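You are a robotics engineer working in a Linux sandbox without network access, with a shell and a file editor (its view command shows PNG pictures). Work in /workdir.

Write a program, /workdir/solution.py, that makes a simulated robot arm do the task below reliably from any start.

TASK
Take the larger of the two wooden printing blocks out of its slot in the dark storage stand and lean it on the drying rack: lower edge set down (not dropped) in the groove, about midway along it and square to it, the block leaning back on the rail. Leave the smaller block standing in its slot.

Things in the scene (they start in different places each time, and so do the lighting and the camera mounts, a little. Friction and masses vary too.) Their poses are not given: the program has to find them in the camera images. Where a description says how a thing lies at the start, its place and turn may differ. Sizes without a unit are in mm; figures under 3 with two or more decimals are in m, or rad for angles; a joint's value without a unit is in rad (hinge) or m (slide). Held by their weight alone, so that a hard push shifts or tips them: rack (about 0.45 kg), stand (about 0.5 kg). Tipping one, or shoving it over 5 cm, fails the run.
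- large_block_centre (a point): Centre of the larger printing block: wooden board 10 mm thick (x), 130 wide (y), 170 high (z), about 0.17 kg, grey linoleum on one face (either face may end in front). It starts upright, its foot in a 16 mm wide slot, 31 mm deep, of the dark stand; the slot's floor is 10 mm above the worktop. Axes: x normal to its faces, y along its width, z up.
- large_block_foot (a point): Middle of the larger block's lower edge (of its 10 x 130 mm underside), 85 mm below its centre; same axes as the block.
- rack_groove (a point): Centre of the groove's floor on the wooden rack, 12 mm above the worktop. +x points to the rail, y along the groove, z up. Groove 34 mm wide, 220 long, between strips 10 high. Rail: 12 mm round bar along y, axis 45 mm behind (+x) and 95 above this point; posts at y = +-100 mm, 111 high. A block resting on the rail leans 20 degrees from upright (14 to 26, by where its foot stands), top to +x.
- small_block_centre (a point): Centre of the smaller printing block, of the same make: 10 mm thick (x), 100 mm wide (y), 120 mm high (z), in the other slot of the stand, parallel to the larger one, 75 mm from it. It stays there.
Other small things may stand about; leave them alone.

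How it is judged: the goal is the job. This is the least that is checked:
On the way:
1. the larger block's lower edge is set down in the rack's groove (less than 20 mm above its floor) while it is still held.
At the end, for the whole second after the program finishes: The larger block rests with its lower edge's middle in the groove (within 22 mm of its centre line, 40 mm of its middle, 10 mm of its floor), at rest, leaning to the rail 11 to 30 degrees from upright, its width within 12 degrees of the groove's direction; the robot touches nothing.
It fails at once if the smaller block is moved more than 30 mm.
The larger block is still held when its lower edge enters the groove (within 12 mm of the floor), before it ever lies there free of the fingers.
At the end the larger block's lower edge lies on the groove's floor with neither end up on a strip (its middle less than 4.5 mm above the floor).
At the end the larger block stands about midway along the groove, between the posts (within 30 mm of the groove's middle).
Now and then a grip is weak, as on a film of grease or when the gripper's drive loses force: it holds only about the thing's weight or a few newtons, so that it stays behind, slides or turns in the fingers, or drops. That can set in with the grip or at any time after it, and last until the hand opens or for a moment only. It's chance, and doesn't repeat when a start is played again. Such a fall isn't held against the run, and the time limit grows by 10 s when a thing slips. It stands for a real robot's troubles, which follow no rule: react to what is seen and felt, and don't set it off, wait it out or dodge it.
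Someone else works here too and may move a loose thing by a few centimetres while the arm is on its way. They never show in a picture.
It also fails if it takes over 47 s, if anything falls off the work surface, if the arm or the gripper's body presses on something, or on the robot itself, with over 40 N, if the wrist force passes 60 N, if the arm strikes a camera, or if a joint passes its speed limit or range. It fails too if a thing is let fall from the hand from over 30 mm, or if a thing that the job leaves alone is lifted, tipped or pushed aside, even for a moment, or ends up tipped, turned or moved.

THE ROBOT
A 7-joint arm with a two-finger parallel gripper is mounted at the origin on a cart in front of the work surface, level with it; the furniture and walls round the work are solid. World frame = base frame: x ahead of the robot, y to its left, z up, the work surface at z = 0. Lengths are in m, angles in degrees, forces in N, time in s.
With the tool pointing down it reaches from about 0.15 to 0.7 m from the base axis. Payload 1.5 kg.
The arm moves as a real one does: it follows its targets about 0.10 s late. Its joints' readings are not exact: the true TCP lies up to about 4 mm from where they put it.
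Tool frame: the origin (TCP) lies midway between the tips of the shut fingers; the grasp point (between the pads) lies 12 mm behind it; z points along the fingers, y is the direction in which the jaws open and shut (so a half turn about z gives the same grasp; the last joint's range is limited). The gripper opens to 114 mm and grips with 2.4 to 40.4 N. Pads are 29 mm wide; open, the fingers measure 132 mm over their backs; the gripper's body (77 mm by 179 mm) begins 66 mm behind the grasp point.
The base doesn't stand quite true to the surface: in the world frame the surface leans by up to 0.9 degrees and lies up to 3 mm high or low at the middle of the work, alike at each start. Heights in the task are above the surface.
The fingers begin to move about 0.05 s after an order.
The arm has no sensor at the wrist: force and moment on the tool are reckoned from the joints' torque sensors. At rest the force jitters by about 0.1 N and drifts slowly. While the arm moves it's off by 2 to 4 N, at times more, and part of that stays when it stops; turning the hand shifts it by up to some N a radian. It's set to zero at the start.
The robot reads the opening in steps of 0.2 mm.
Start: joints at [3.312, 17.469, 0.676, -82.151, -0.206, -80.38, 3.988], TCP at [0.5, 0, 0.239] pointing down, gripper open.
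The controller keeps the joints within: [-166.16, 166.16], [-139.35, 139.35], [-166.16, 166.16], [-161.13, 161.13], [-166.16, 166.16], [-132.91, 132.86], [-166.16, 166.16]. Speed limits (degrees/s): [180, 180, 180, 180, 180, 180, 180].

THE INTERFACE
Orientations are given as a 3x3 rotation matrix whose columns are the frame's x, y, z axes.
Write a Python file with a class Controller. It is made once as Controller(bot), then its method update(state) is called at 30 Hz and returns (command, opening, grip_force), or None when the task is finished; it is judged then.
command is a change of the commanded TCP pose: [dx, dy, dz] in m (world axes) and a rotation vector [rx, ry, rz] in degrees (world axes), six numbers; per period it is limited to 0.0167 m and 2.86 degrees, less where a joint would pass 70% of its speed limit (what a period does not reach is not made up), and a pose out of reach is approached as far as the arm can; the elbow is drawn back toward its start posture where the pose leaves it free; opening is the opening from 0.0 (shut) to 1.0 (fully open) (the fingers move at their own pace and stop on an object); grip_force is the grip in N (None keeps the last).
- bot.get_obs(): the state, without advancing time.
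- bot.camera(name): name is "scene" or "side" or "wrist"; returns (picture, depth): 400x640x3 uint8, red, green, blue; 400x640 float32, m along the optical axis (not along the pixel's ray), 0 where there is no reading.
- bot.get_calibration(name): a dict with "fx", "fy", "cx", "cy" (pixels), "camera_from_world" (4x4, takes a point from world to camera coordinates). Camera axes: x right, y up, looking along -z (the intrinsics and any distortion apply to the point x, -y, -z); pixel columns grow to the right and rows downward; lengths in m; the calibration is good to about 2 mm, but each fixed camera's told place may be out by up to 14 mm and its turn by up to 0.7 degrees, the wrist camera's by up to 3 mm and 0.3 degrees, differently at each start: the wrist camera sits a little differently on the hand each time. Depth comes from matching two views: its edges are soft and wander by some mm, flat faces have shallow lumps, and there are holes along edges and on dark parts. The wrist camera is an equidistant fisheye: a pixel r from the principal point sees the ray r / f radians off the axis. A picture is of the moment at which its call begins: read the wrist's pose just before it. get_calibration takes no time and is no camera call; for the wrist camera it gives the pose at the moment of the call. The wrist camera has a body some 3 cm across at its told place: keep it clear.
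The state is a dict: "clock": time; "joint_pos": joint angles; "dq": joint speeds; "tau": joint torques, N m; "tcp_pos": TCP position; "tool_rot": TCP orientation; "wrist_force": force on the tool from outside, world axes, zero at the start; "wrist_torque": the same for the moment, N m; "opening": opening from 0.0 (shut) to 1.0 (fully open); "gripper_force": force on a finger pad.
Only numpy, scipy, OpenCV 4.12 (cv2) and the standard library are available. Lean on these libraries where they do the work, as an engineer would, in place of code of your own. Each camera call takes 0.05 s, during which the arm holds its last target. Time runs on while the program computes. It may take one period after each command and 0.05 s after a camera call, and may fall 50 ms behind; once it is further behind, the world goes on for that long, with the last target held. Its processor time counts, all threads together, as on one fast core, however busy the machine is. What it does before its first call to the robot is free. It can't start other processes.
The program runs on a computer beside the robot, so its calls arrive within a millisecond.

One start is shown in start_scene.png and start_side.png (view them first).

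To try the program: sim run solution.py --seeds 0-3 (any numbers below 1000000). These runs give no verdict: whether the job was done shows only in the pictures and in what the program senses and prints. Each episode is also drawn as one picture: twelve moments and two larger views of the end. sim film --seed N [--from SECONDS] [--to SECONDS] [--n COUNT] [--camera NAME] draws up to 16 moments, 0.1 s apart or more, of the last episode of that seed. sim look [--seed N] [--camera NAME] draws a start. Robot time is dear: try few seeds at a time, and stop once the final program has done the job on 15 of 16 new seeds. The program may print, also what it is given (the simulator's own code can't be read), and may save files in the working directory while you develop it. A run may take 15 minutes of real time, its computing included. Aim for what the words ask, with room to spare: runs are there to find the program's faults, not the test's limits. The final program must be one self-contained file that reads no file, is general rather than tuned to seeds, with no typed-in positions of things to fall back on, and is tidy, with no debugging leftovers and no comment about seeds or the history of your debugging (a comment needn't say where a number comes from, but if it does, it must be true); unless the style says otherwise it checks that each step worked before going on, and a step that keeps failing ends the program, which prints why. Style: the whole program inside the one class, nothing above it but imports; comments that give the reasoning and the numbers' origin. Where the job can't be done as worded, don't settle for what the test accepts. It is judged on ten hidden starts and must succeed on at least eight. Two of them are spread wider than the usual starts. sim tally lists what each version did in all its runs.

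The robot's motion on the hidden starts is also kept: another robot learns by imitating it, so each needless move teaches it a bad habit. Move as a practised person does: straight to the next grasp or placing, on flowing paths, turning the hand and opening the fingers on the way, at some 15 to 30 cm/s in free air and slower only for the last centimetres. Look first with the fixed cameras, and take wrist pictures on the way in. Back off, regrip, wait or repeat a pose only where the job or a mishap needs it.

View /workdir/start_scene.png

View /workdir/start_side.png

```bash
cd /workdir; ls -la; sim --help; sim run --help; sim look --help; sim film --help; nproc; python3 -V; python3 -c "import matplotlib; print(matplotlib.__version__)"
```

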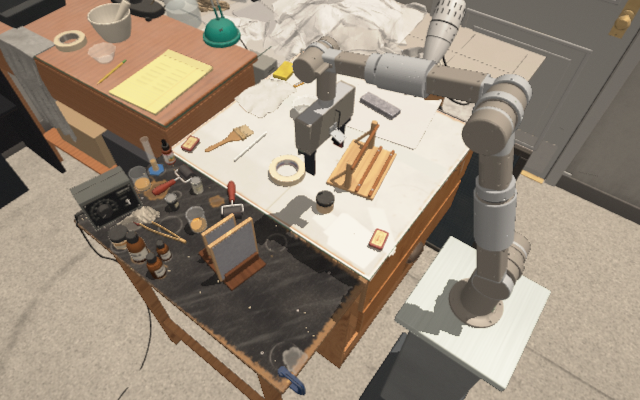

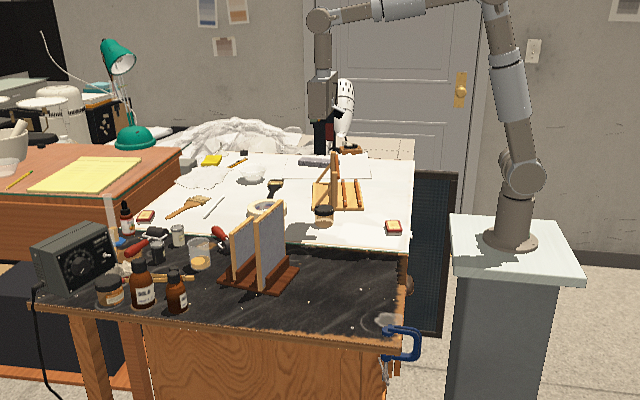

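```text
total 840
drwxr-xr-x  3 agent agent   4096 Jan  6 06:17 .
drwxr-xr-x 23 root  root    4096 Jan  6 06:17 ..
drwxr-xr-x  2 agent agent   4096 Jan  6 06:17 pics
-rw-r--r--  1 agent agent 398315 Jan  1  1970 start_scene.png
-rw-r--r--  1 agent agent 444802 Jan  1  1970 start_side.png
usage: sim [-h] {run,look,film,tally} ...

positional arguments:
  {run,look,film,tally}

options:
  -h, --help            show this help message and exit
usage: sim run [-h] [--seeds SEEDS] [--film] program

positional arguments:
  program

options:
  -h, --help     show this help message and exit
  --seeds SEEDS
  --film
usage: sim look [-h] [--seed SEED] [--camera CAMERA]

options:
  -h, --help       show this help message and exit
  --seed SEED
  --camera CAMERA
usage: sim film [-h] [--seed SEED] [--from START] [--to STOP] [--n N]
                [--camera CAMERA]

options:
  -h, --help       show this help message and exit
  --seed SEED
  --from START
  --to STOP
  --n N
  --camera CAMERA
4
Python 3.13.15
Traceback (most recent call last):
  File "<string>", line 1, in <module>
    import matplotlib; print(matplotlib.__version__)
    ^^^^^^^^^^^^^^^^^
ModuleNotFoundError: No module named 'matplotlib'
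```

```bash
cd /workdir; mkdir -p data; cat > cap.py <<'E'
import numpy as np, pickle, time, os
class Controller:
    def __init__(s, bot):
        s.bot=bot
    def update(s, st):
        d={'st':st}
        for n in ('scene','side','wrist'):
            c=s.bot.get_calibration(n)
            im,de=s.bot.camera(n)
            d[n]=(im,de,c)
        k=len(os.listdir('/workdir/data'))
        pickle.dump(d,open('/workdir/data/s%03d.pkl'%k,'wb'))
        print(k, st, {n:d[n][2] for n in ('scene','side','wrist')} if k==0 else '')
        return None
E
time sim run cap.py --seeds 0-0; ls data pics; sim tally
```

```bash
cd /workdir; time sim look --seed 1; sim look --seed 1 --camera wrist; ls pics
```

```text
seed 0: ran (1.45 s)
  peaks (forces smoothed over 0.04 s; joint_speed as a share of its limit): {'wrist_N': 0.29, 'joint_speed': 0.01}
  printed:
    0 {'clock': 0.0, 'joint_pos': array([ 3.42402468e+00,  1.74689413e+01,  8.31284587e-01, -8.24356888e+01,
            5.75322588e-02, -8.02807136e+01,  3.97000971e+00]), 'dq': array([-0.36007993, -0.04153281, -0.03000261,  0.12694715, -0.10437311,
            0.25638562,  0.29206769]), 'tau': array([-2.69204280e-01, -1.99097748e+01, -6.89843333e-01,  8.28132783e+00,
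           -3.69951302e-01, -2.58126262e-01,  1.36910184e-02]), 'tcp_pos': array([0.49867141, 0.00360831, 0.23648137]), 'tool_rot': array([[ 0.999985  ,  0.00413706, -0.00358898],
           [ 0.00415531, -0.99997839,  0.00509474],
           [-0.00356783, -0.00510958, -0.99998058]]), 'wrist_force': array([0., 0., 0.]), 'wrist_torque': array([-0.00285796, -0.00184863, -0.00429883]), 'gripper_force': 0.0, 'opening': 0.9993172268907562} {'scene': {'fx': 439.42808399258905, 'fy': 439.42808399258905, 'cx': 313.2189626162331, 'cy': 206.7865187067258, 'camera_from_world': array([[-0.81457217, -0.57964531, -0.02198841,  0.40970894],
           [ 0.44580817, -0.64984378,  0.61559576, -0.24905907],
           [-0.37111623,  0.49164456,  0.78775527, -1.15065386],
           [ 0.        ,  0.        ,  0.        ,  1.        ]])}, 'side': {'fx': 497.1023563424927, 'fy': 497.1023563424927, 'cx': 316.44010375834995, 'cy': 199.78289666882034, 'camera_from_world': array([[-0.98047354, -0.19641796, -0.00957193,  0.50001039],
           [ 0.0700723 , -0.3944359 ,  0.91624789, -0.09419426],
           [-0.18374306,  0.89768608,  0.40049743, -1.29911626],
           [ 0.        ,  0.        ,  0.        ,  1.        ]])}, 'wrist': {'fx': 309.70691628693146, 'fy': 309.70691628693146, 'cx': 320.4967517254323, 'cy': 196.04486334960177, 'camera_from_world': array([[ 0.00360136, -0.9999797 , -0.00525656,  0.01792227],
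           [ 0.95940595,  0.00493754, -0.28198554, -0.44130397],
           [ 0.28200577, -0.00402765,  0.95940426, -0.54797116],
           [ 0.        ,  0.        ,  0.        ,  1.        ]])}}
1 run
data:
s000.pkl

pics:
version 1, cap.py: 1 runs, on seeds 0; peak wrist force 0 N, highest fall 0 mm, largest shift of a thing to be left alone 0 mm
The program as it stands hasn't run.

real	0m21.681s
user	0m0.056s
sys	0m0.037s
```

```text
picture: /workdir/pics/look_1.png
picture: /workdir/pics/look_2.png
look_1.png
look_2.png

real	0m8.439s
user	0m0.057s
sys	0m0.028s
```

View /workdir/pics/look_1.png

View /workdir/pics/look_2.png

```bash
cd /workdir; time sim run cap.py --seeds 1-11 | grep -v "^ " ; ls data pics
```

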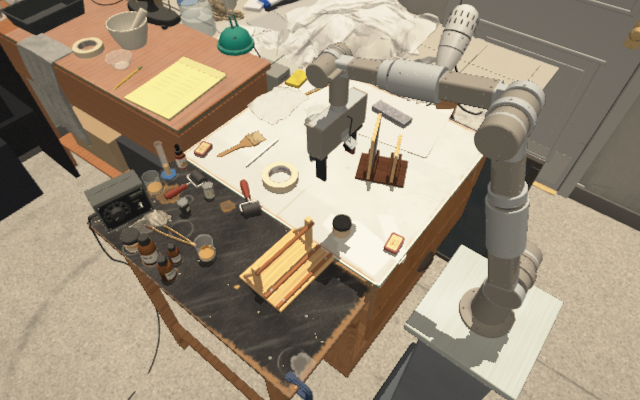

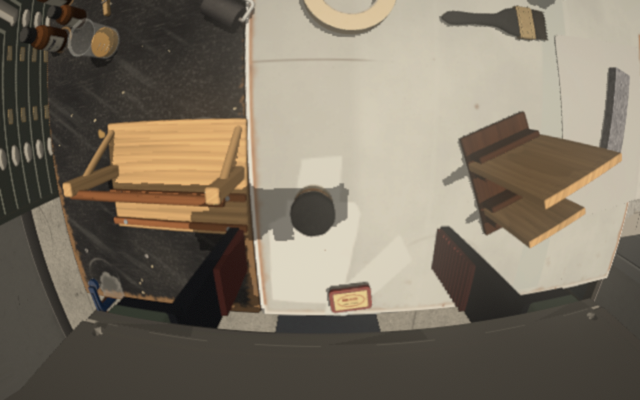

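```text
seed 1: ran (1.45 s)
seed 2: ran (1.45 s)
seed 3: ran (1.45 s)
seed 4: ran (1.45 s)
seed 5: ran (1.45 s)
seed 6: ran (1.45 s)
seed 7: ran (1.45 s)
seed 8: ran (1.45 s)
seed 9: ran (1.45 s)
seed 10: ran (1.45 s)
seed 11: ran (1.45 s)
11 run
data:
s000.pkl
s001.pkl
s002.pkl
s003.pkl
s004.pkl
s005.pkl
s006.pkl
s007.pkl
s008.pkl
s009.pkl
s010.pkl
s011.pkl

pics:
look_1.png
look_2.png

real	0m59.906s
user	0m0.068s
sys	0m0.029s
```

```bash
cd /workdir; cat > v.py <<'E'
import pickle,cv2,numpy as np
D=[pickle.load(open('data/s%03d.pkl'%k,'rb')) for k in range(12)]
for n in ('scene','side','wrist'):
    ims=[d[n][0][:,:,::-1] for d in D]
    cv2.imwrite('pics/m_%s.png'%n,np.vstack([np.hstack(ims[i*3:i*3+3]) for i in range(4)]))
r=[]
for d in D[:3]:
    r.append(np.hstack([cv2.applyColorMap(np.clip(d[n][1]/(s)*255,0,255).astype('u1'),cv2.COLORMAP_TURBO)*(d[n][1]>0)[...,None].astype('u1') for n,s in (('scene',1.6),('side',1.6),('wrist',.6))]))
cv2.imwrite('pics/dep.png',np.vstack(r))
for d in D:
  print([np.linalg.inv(d[n][2]['camera_from_world'])[:3,3].round(3) for n in ('scene','side','wrist')])
E
python3 v.py
```

View /workdir/pics/m_scene.png

View /workdir/pics/m_wrist.png

View /workdir/pics/dep.png

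```text
[array([0.018, 0.641, 1.069]), array([0.258, 1.227, 0.611]), array([0.578, 0.018, 0.401])]
[array([0.037, 0.662, 1.064]), array([0.276, 1.231, 0.636]), array([0.578, 0.018, 0.401])]
[array([0.011, 0.647, 1.069]), array([0.283, 1.231, 0.632]), array([0.578, 0.018, 0.401])]
[array([0.023, 0.661, 1.074]), array([0.258, 1.232, 0.63 ]), array([0.578, 0.018, 0.401])]
[array([0.028, 0.669, 1.093]), array([0.265, 1.23 , 0.636]), array([0.578, 0.018, 0.401])]
[array([0.028, 0.674, 1.067]), array([0.283, 1.22 , 0.626]), array([0.578, 0.018, 0.401])]
[array([0.037, 0.676, 1.093]), array([0.258, 1.229, 0.642]), array([0.578, 0.018, 0.401])]
[array([0.002, 0.655, 1.061]), array([0.258, 1.213, 0.61 ]), array([0.578, 0.018, 0.401])]
[array([0.007, 0.665, 1.084]), array([0.284, 1.231, 0.634]), array([0.578, 0.018, 0.401])]
[array([0.009, 0.678, 1.066]), array([0.275, 1.21 , 0.615]), array([0.578, 0.018, 0.401])]
[array([0.004, 0.67 , 1.066]), array([0.272, 1.254, 0.617]), array([0.578, 0.018, 0.401])]
[array([0.004, 0.667, 1.084]), array([0.266, 1.224, 0.625]), array([0.578, 0.018, 0.401])]
```

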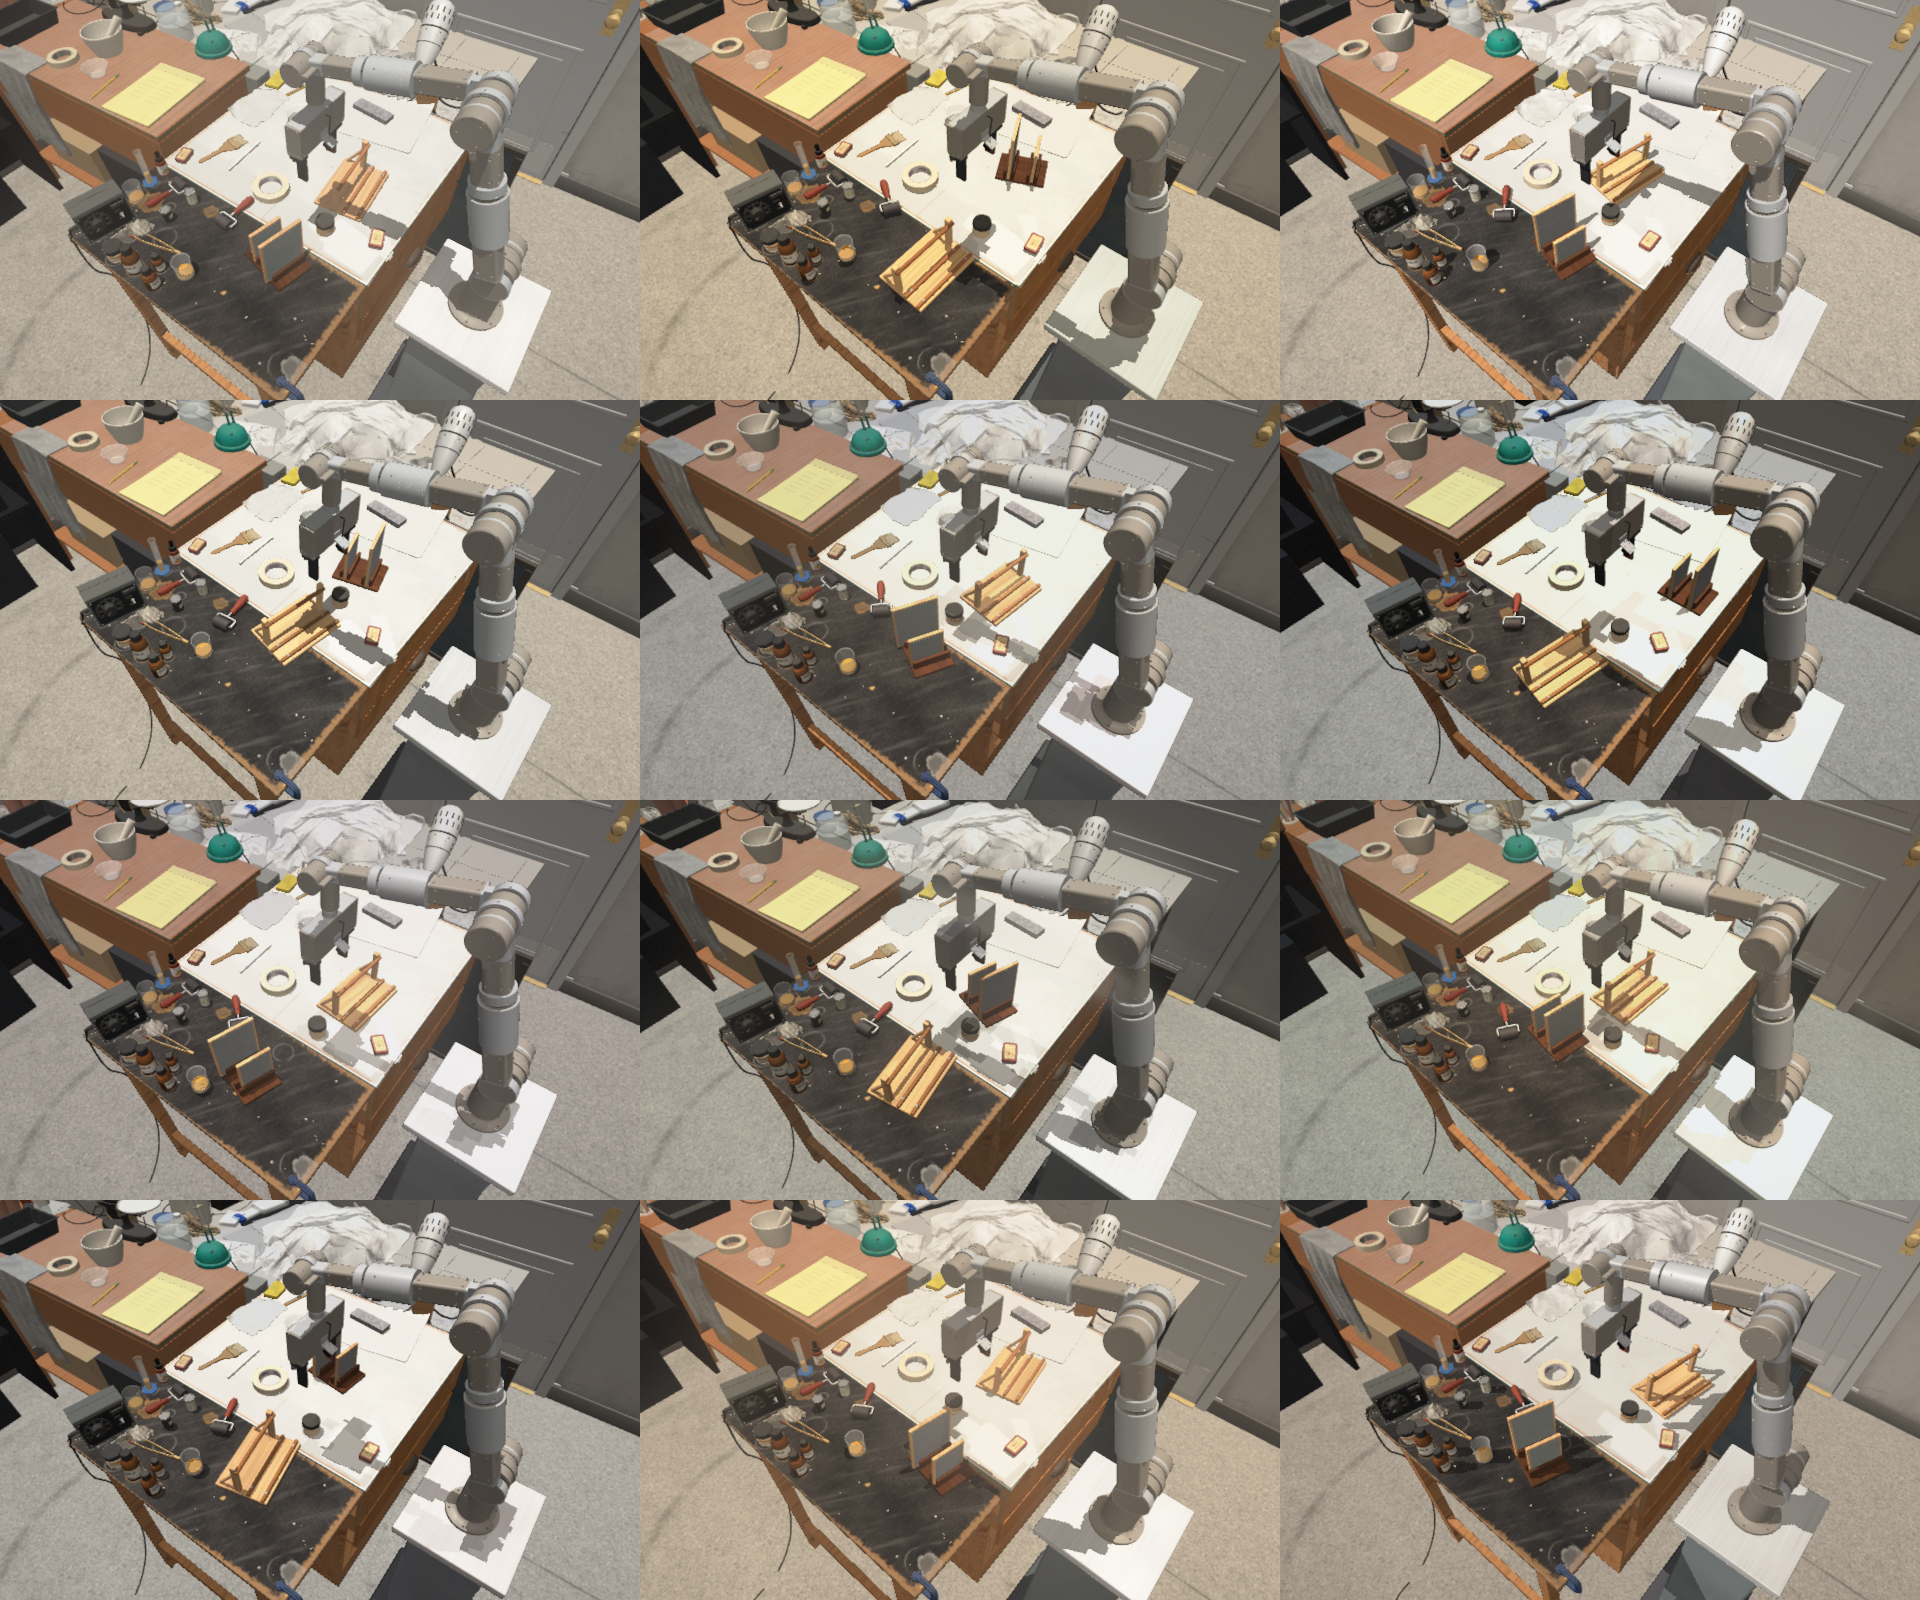

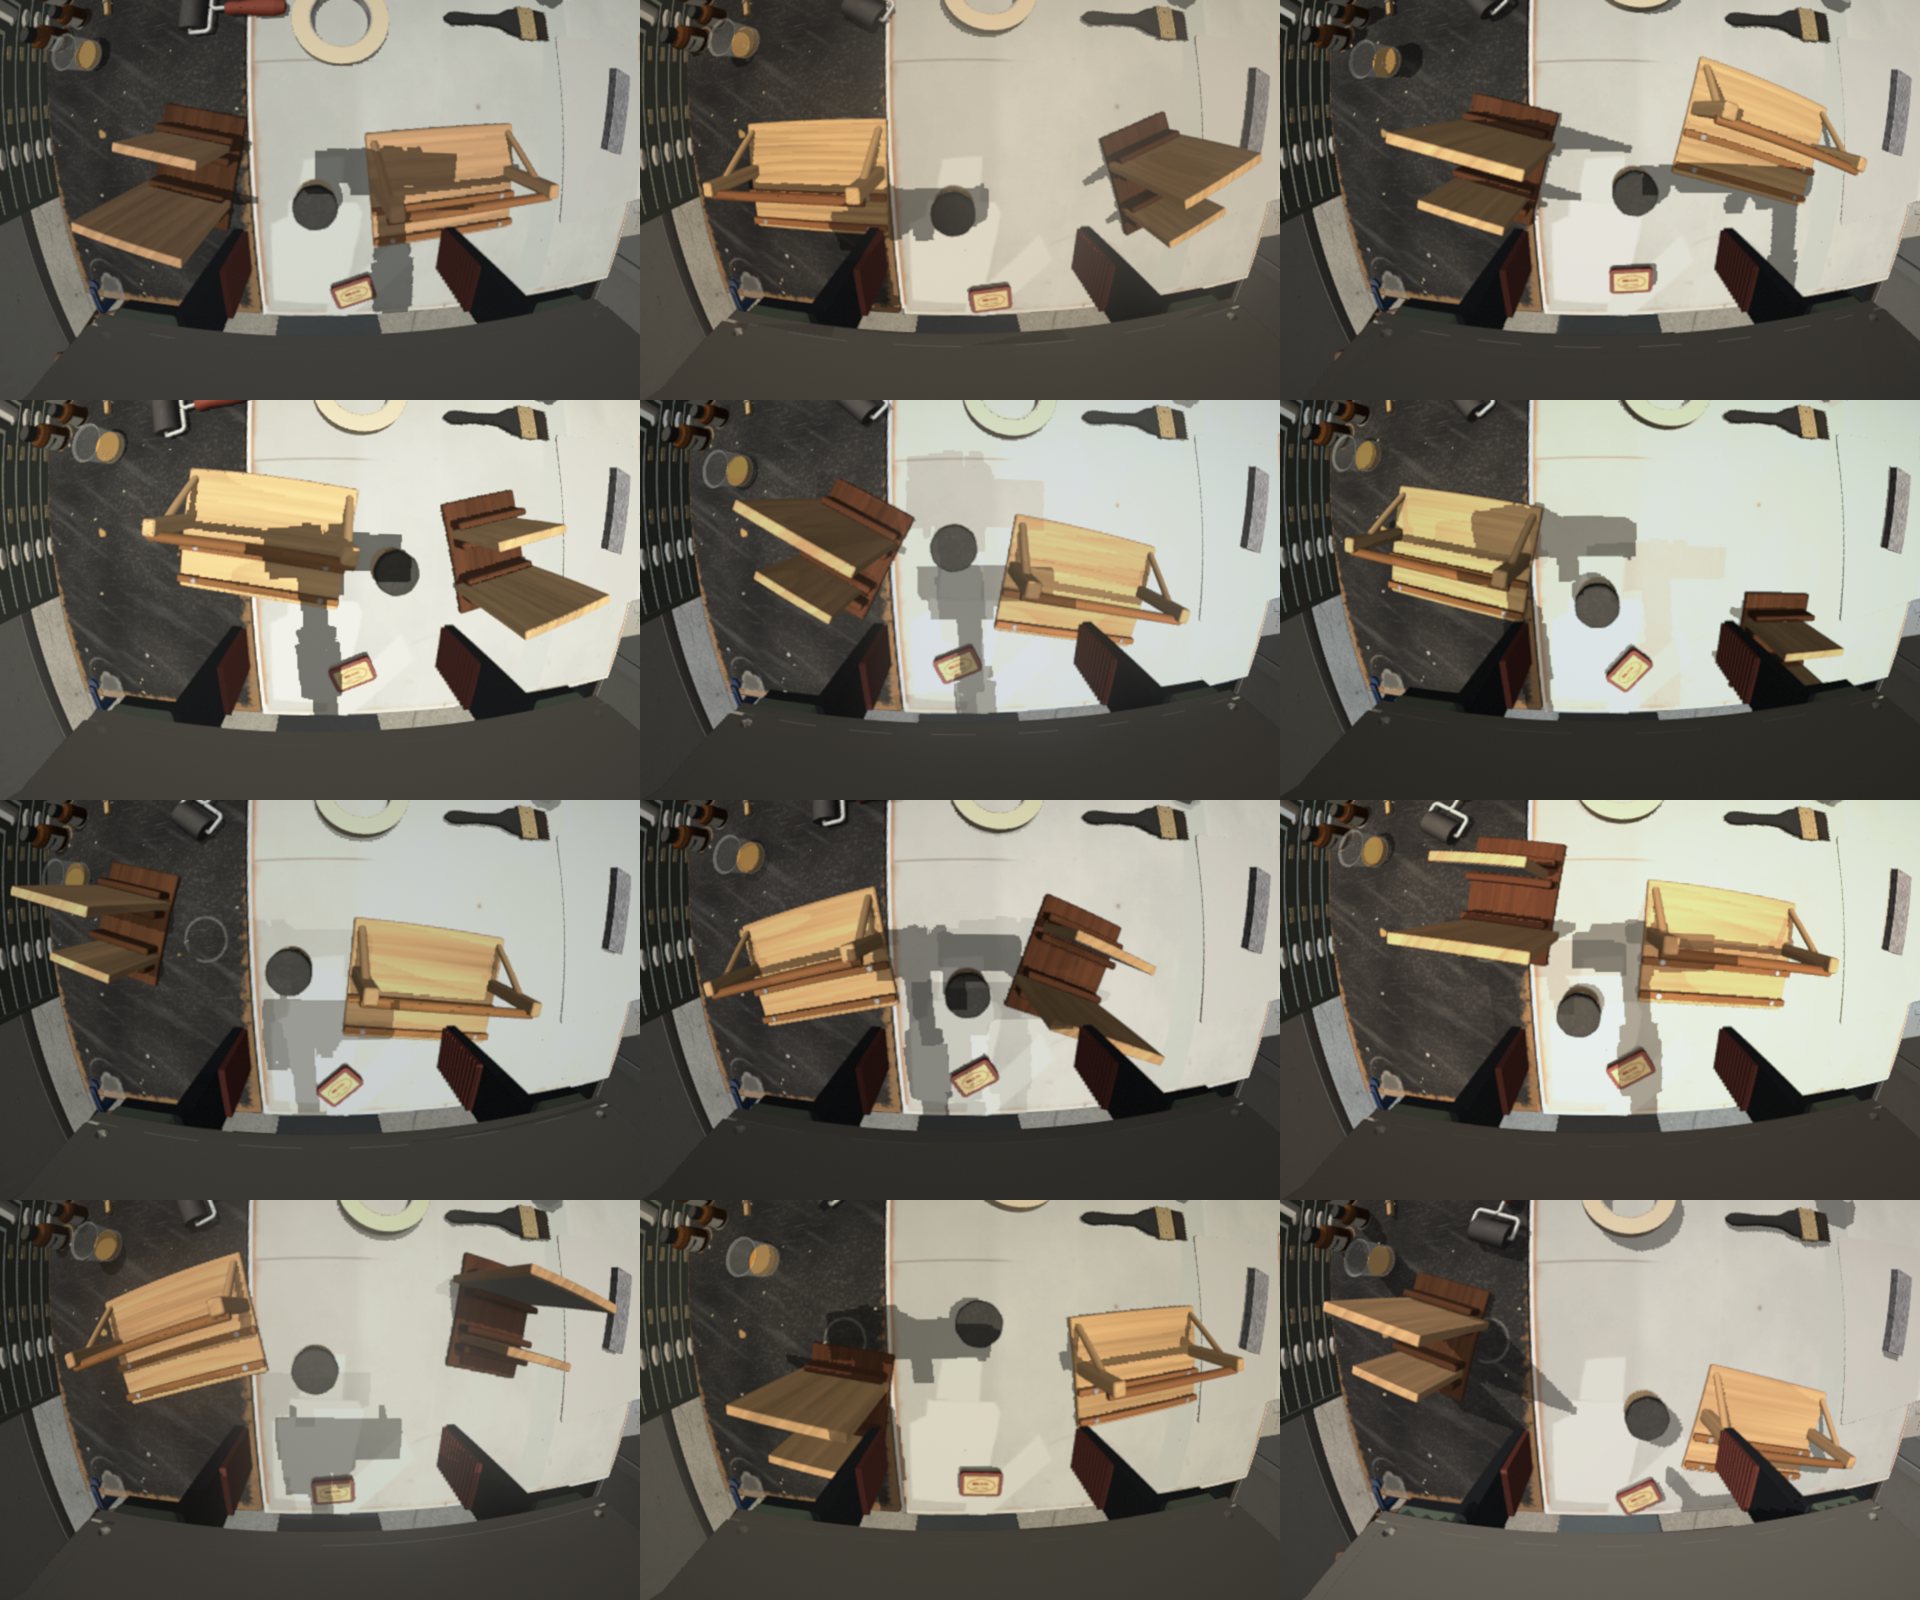

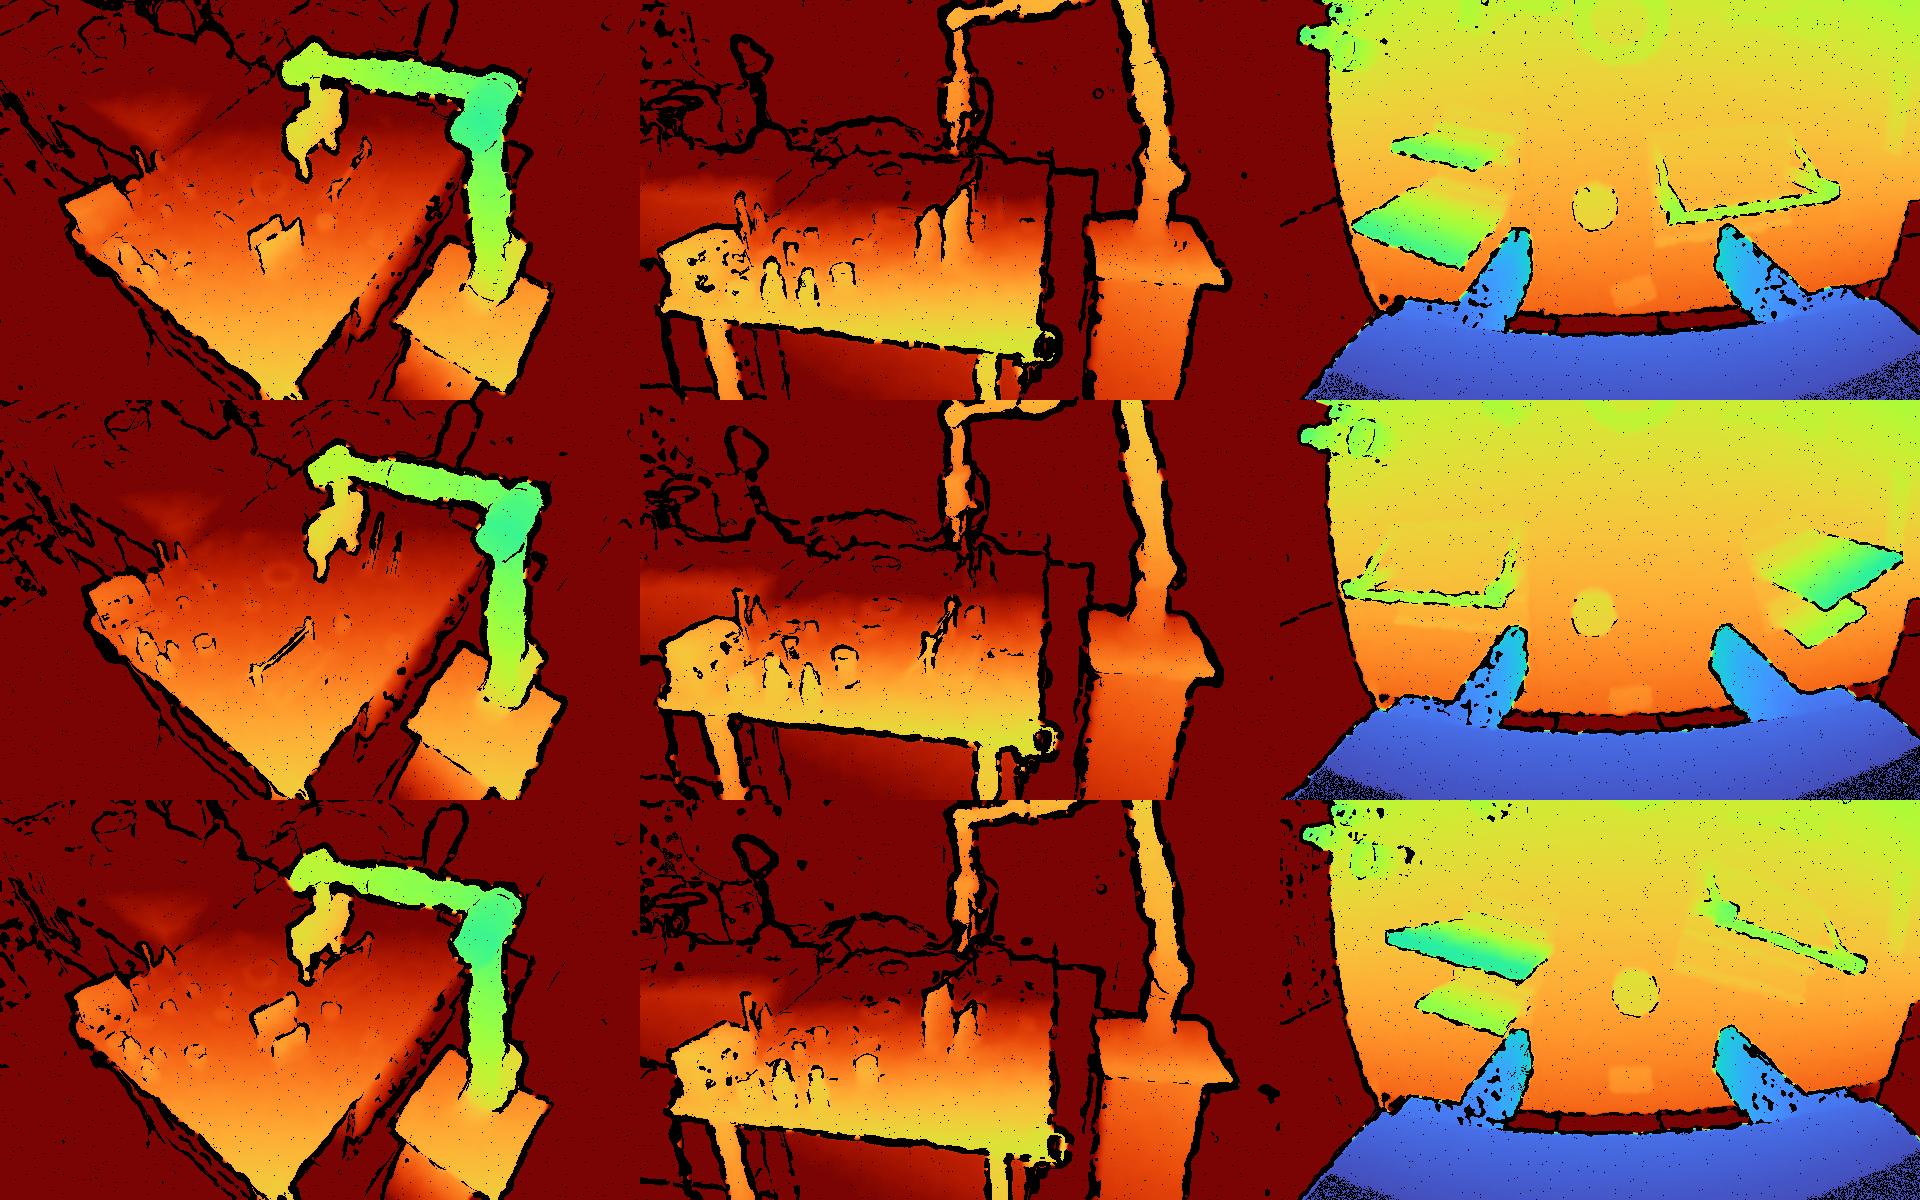

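```bash
cd /workdir; cat > u.py <<'E'
import pickle,cv2,numpy as np
def load(k): return pickle.load(open('data/s%03d.pkl'%k,'rb'))
def cloud(n,im,de,c):
    v,u=np.mgrid[0:400,0:640]
    x=(u-c['cx'])/c['fx']; y=(v-c['cy'])/c['fy']
    if n=='wrist':
        r=np.hypot(x,y)+1e-9; s=np.tan(np.minimum(r,1.5))/r; x=x*s;y=y*s
    P=np.stack([x*de,-y*de,-de],-1)
    T=np.linalg.inv(c['camera_from_world'])
    ok=de>0
    return (P@T[:3,:3].T+T[:3,3])[ok], im[ok]
def top(P,zmax=.2,res=.002,box=(.1,.8,-.5,.55)):
    m=(P[:,2]<zmax)&(P[:,2]>-.02)&(P[:,0]>box[0])&(P[:,0]<box[1])&(P[:,1]>box[2])&(P[:,1]<box[3])
    P=P[m];P=P[np.argsort(P[:,2])]
    H=np.zeros((int((box[1]-box[0])/res)+1,int((box[3]-box[2])/res)+1,3),'u1')
    col=cv2.applyColorMap(np.clip((P[:,2]+.02)/(zmax+.02)*255,0,255).astype('u1')[:,None],cv2.COLORMAP_TURBO)[:,0]
    H[((box[1]-P[:,0])/res).astype(int),((box[3]-P[:,1])/res).astype(int)]=col
    return H
E
python3 -c "
from u import *
r=[]
for k in (0,1,5,9):
    d=load(k); r.append(np.hstack([top(cloud(n,*d[n])[0]) for n in ('scene','side','wrist')]))
cv2.imwrite('pics/t.png',np.vstack(r))
for k in range(12):
  d=load(k)
  o=[]
  for n in ('scene','side','wrist'):
    P=cloud(n,*d[n])[0]; m=(abs(P[:,2])<.025)&(P[:,0]>.25)&(P[:,0]<.7)&(abs(P[:,1])<.4);Q=P[m]
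    w=np.ones(len(Q),bool)
    for t in (.01,.005,.004,.003):
      A=np.c_[Q[:,0]-.45,Q[:,1],np.ones(len(Q))];c=np.linalg.lstsq(A[w],Q[w,2],rcond=None)[0];e=Q[:,2]-A@c;w=abs(e)<t
    o.append((c.round(4).tolist(),round(e[w].std(),4).item()))
  print(o)
d=load(0);st=d['st'];T=np.linalg.inv(d['wrist'][2]['camera_from_world']);R=st['tool_rot'];print(R.T@T[:3,:3],R.T@(T[:3,3]-st['tcp_pos']))
"
```

View /workdir/pics/t.png

```text
[([-0.0059, 0.0189, 0.0045], 0.0017), ([-0.0023, 0.0089, -0.0193], 0.0016), ([0.004, 0.0148, 0.0], 0.001)]
[([-0.0001, 0.0164, -0.0052], 0.0017), ([-0.0021, 0.007, -0.0024], 0.0016), ([0.0036, 0.0118, 0.0025], 0.0009)]
[([0.0011, 0.0183, -0.0084], 0.0016), ([0.0118, 0.0145, -0.0167], 0.0016), ([0.0052, 0.0081, 0.0002], 0.0009)]
[([0.0059, 0.0018, 0.0046], 0.0016), ([0.0068, -0.0027, 0.0143], 0.0016), ([0.0038, 0.0129, -0.0011], 0.0009)]
[([-0.0038, 0.0081, 0.0121], 0.0016), ([-0.0107, 0.0112, -0.0158], 0.0016), ([0.0033, 0.0115, -0.0024], 0.001)]
[([-0.0014, 0.003, 0.0047], 0.0016), ([0.0053, 0.0189, -0.0013], 0.0017), ([0.0053, 0.0102, -0.0048], 0.0009)]
[([0.0105, 0.0128, 0.002], 0.0016), ([0.0168, 0.0104, -0.0001], 0.0017), ([0.0034, 0.0122, 0.0029], 0.0009)]
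[([-0.005, 0.013, -0.005], 0.0017), ([0.0031, 0.0107, -0.0016], 0.0016), ([0.002, 0.0098, 0.0004], 0.001)]
[([0.0111, 0.0015, 0.0046], 0.0016), ([-0.0038, 0.0022, 0.0112], 0.0016), ([0.0046, 0.0079, 0.002], 0.001)]
[([0.0131, 0.0195, -0.0072], 0.0016), ([0.0136, 0.0053, -0.0198], 0.0016), ([0.0085, 0.0097, 0.0003], 0.0009)]
[([0.0041, 0.0151, 0.0035], 0.0016), ([0.0, 0.0159, -0.0079], 0.0016), ([0.005, 0.013, -0.0018], 0.0009)]
[([-0.0016, 0.0045, 0.0023], 0.0017), ([0.0091, 0.0097, 0.0094], 0.0016), ([0.0039, 0.006, -0.0025], 0.0009)]
[[-5.35168967e-04  9.60418154e-01  2.78561812e-01]
 [ 9.99999846e-01  4.72509794e-04  2.92078442e-04]
 [ 1.48894253e-04  2.78561926e-01 -9.60418259e-01]] [ 0.07865458 -0.01480017 -0.16510557]
```

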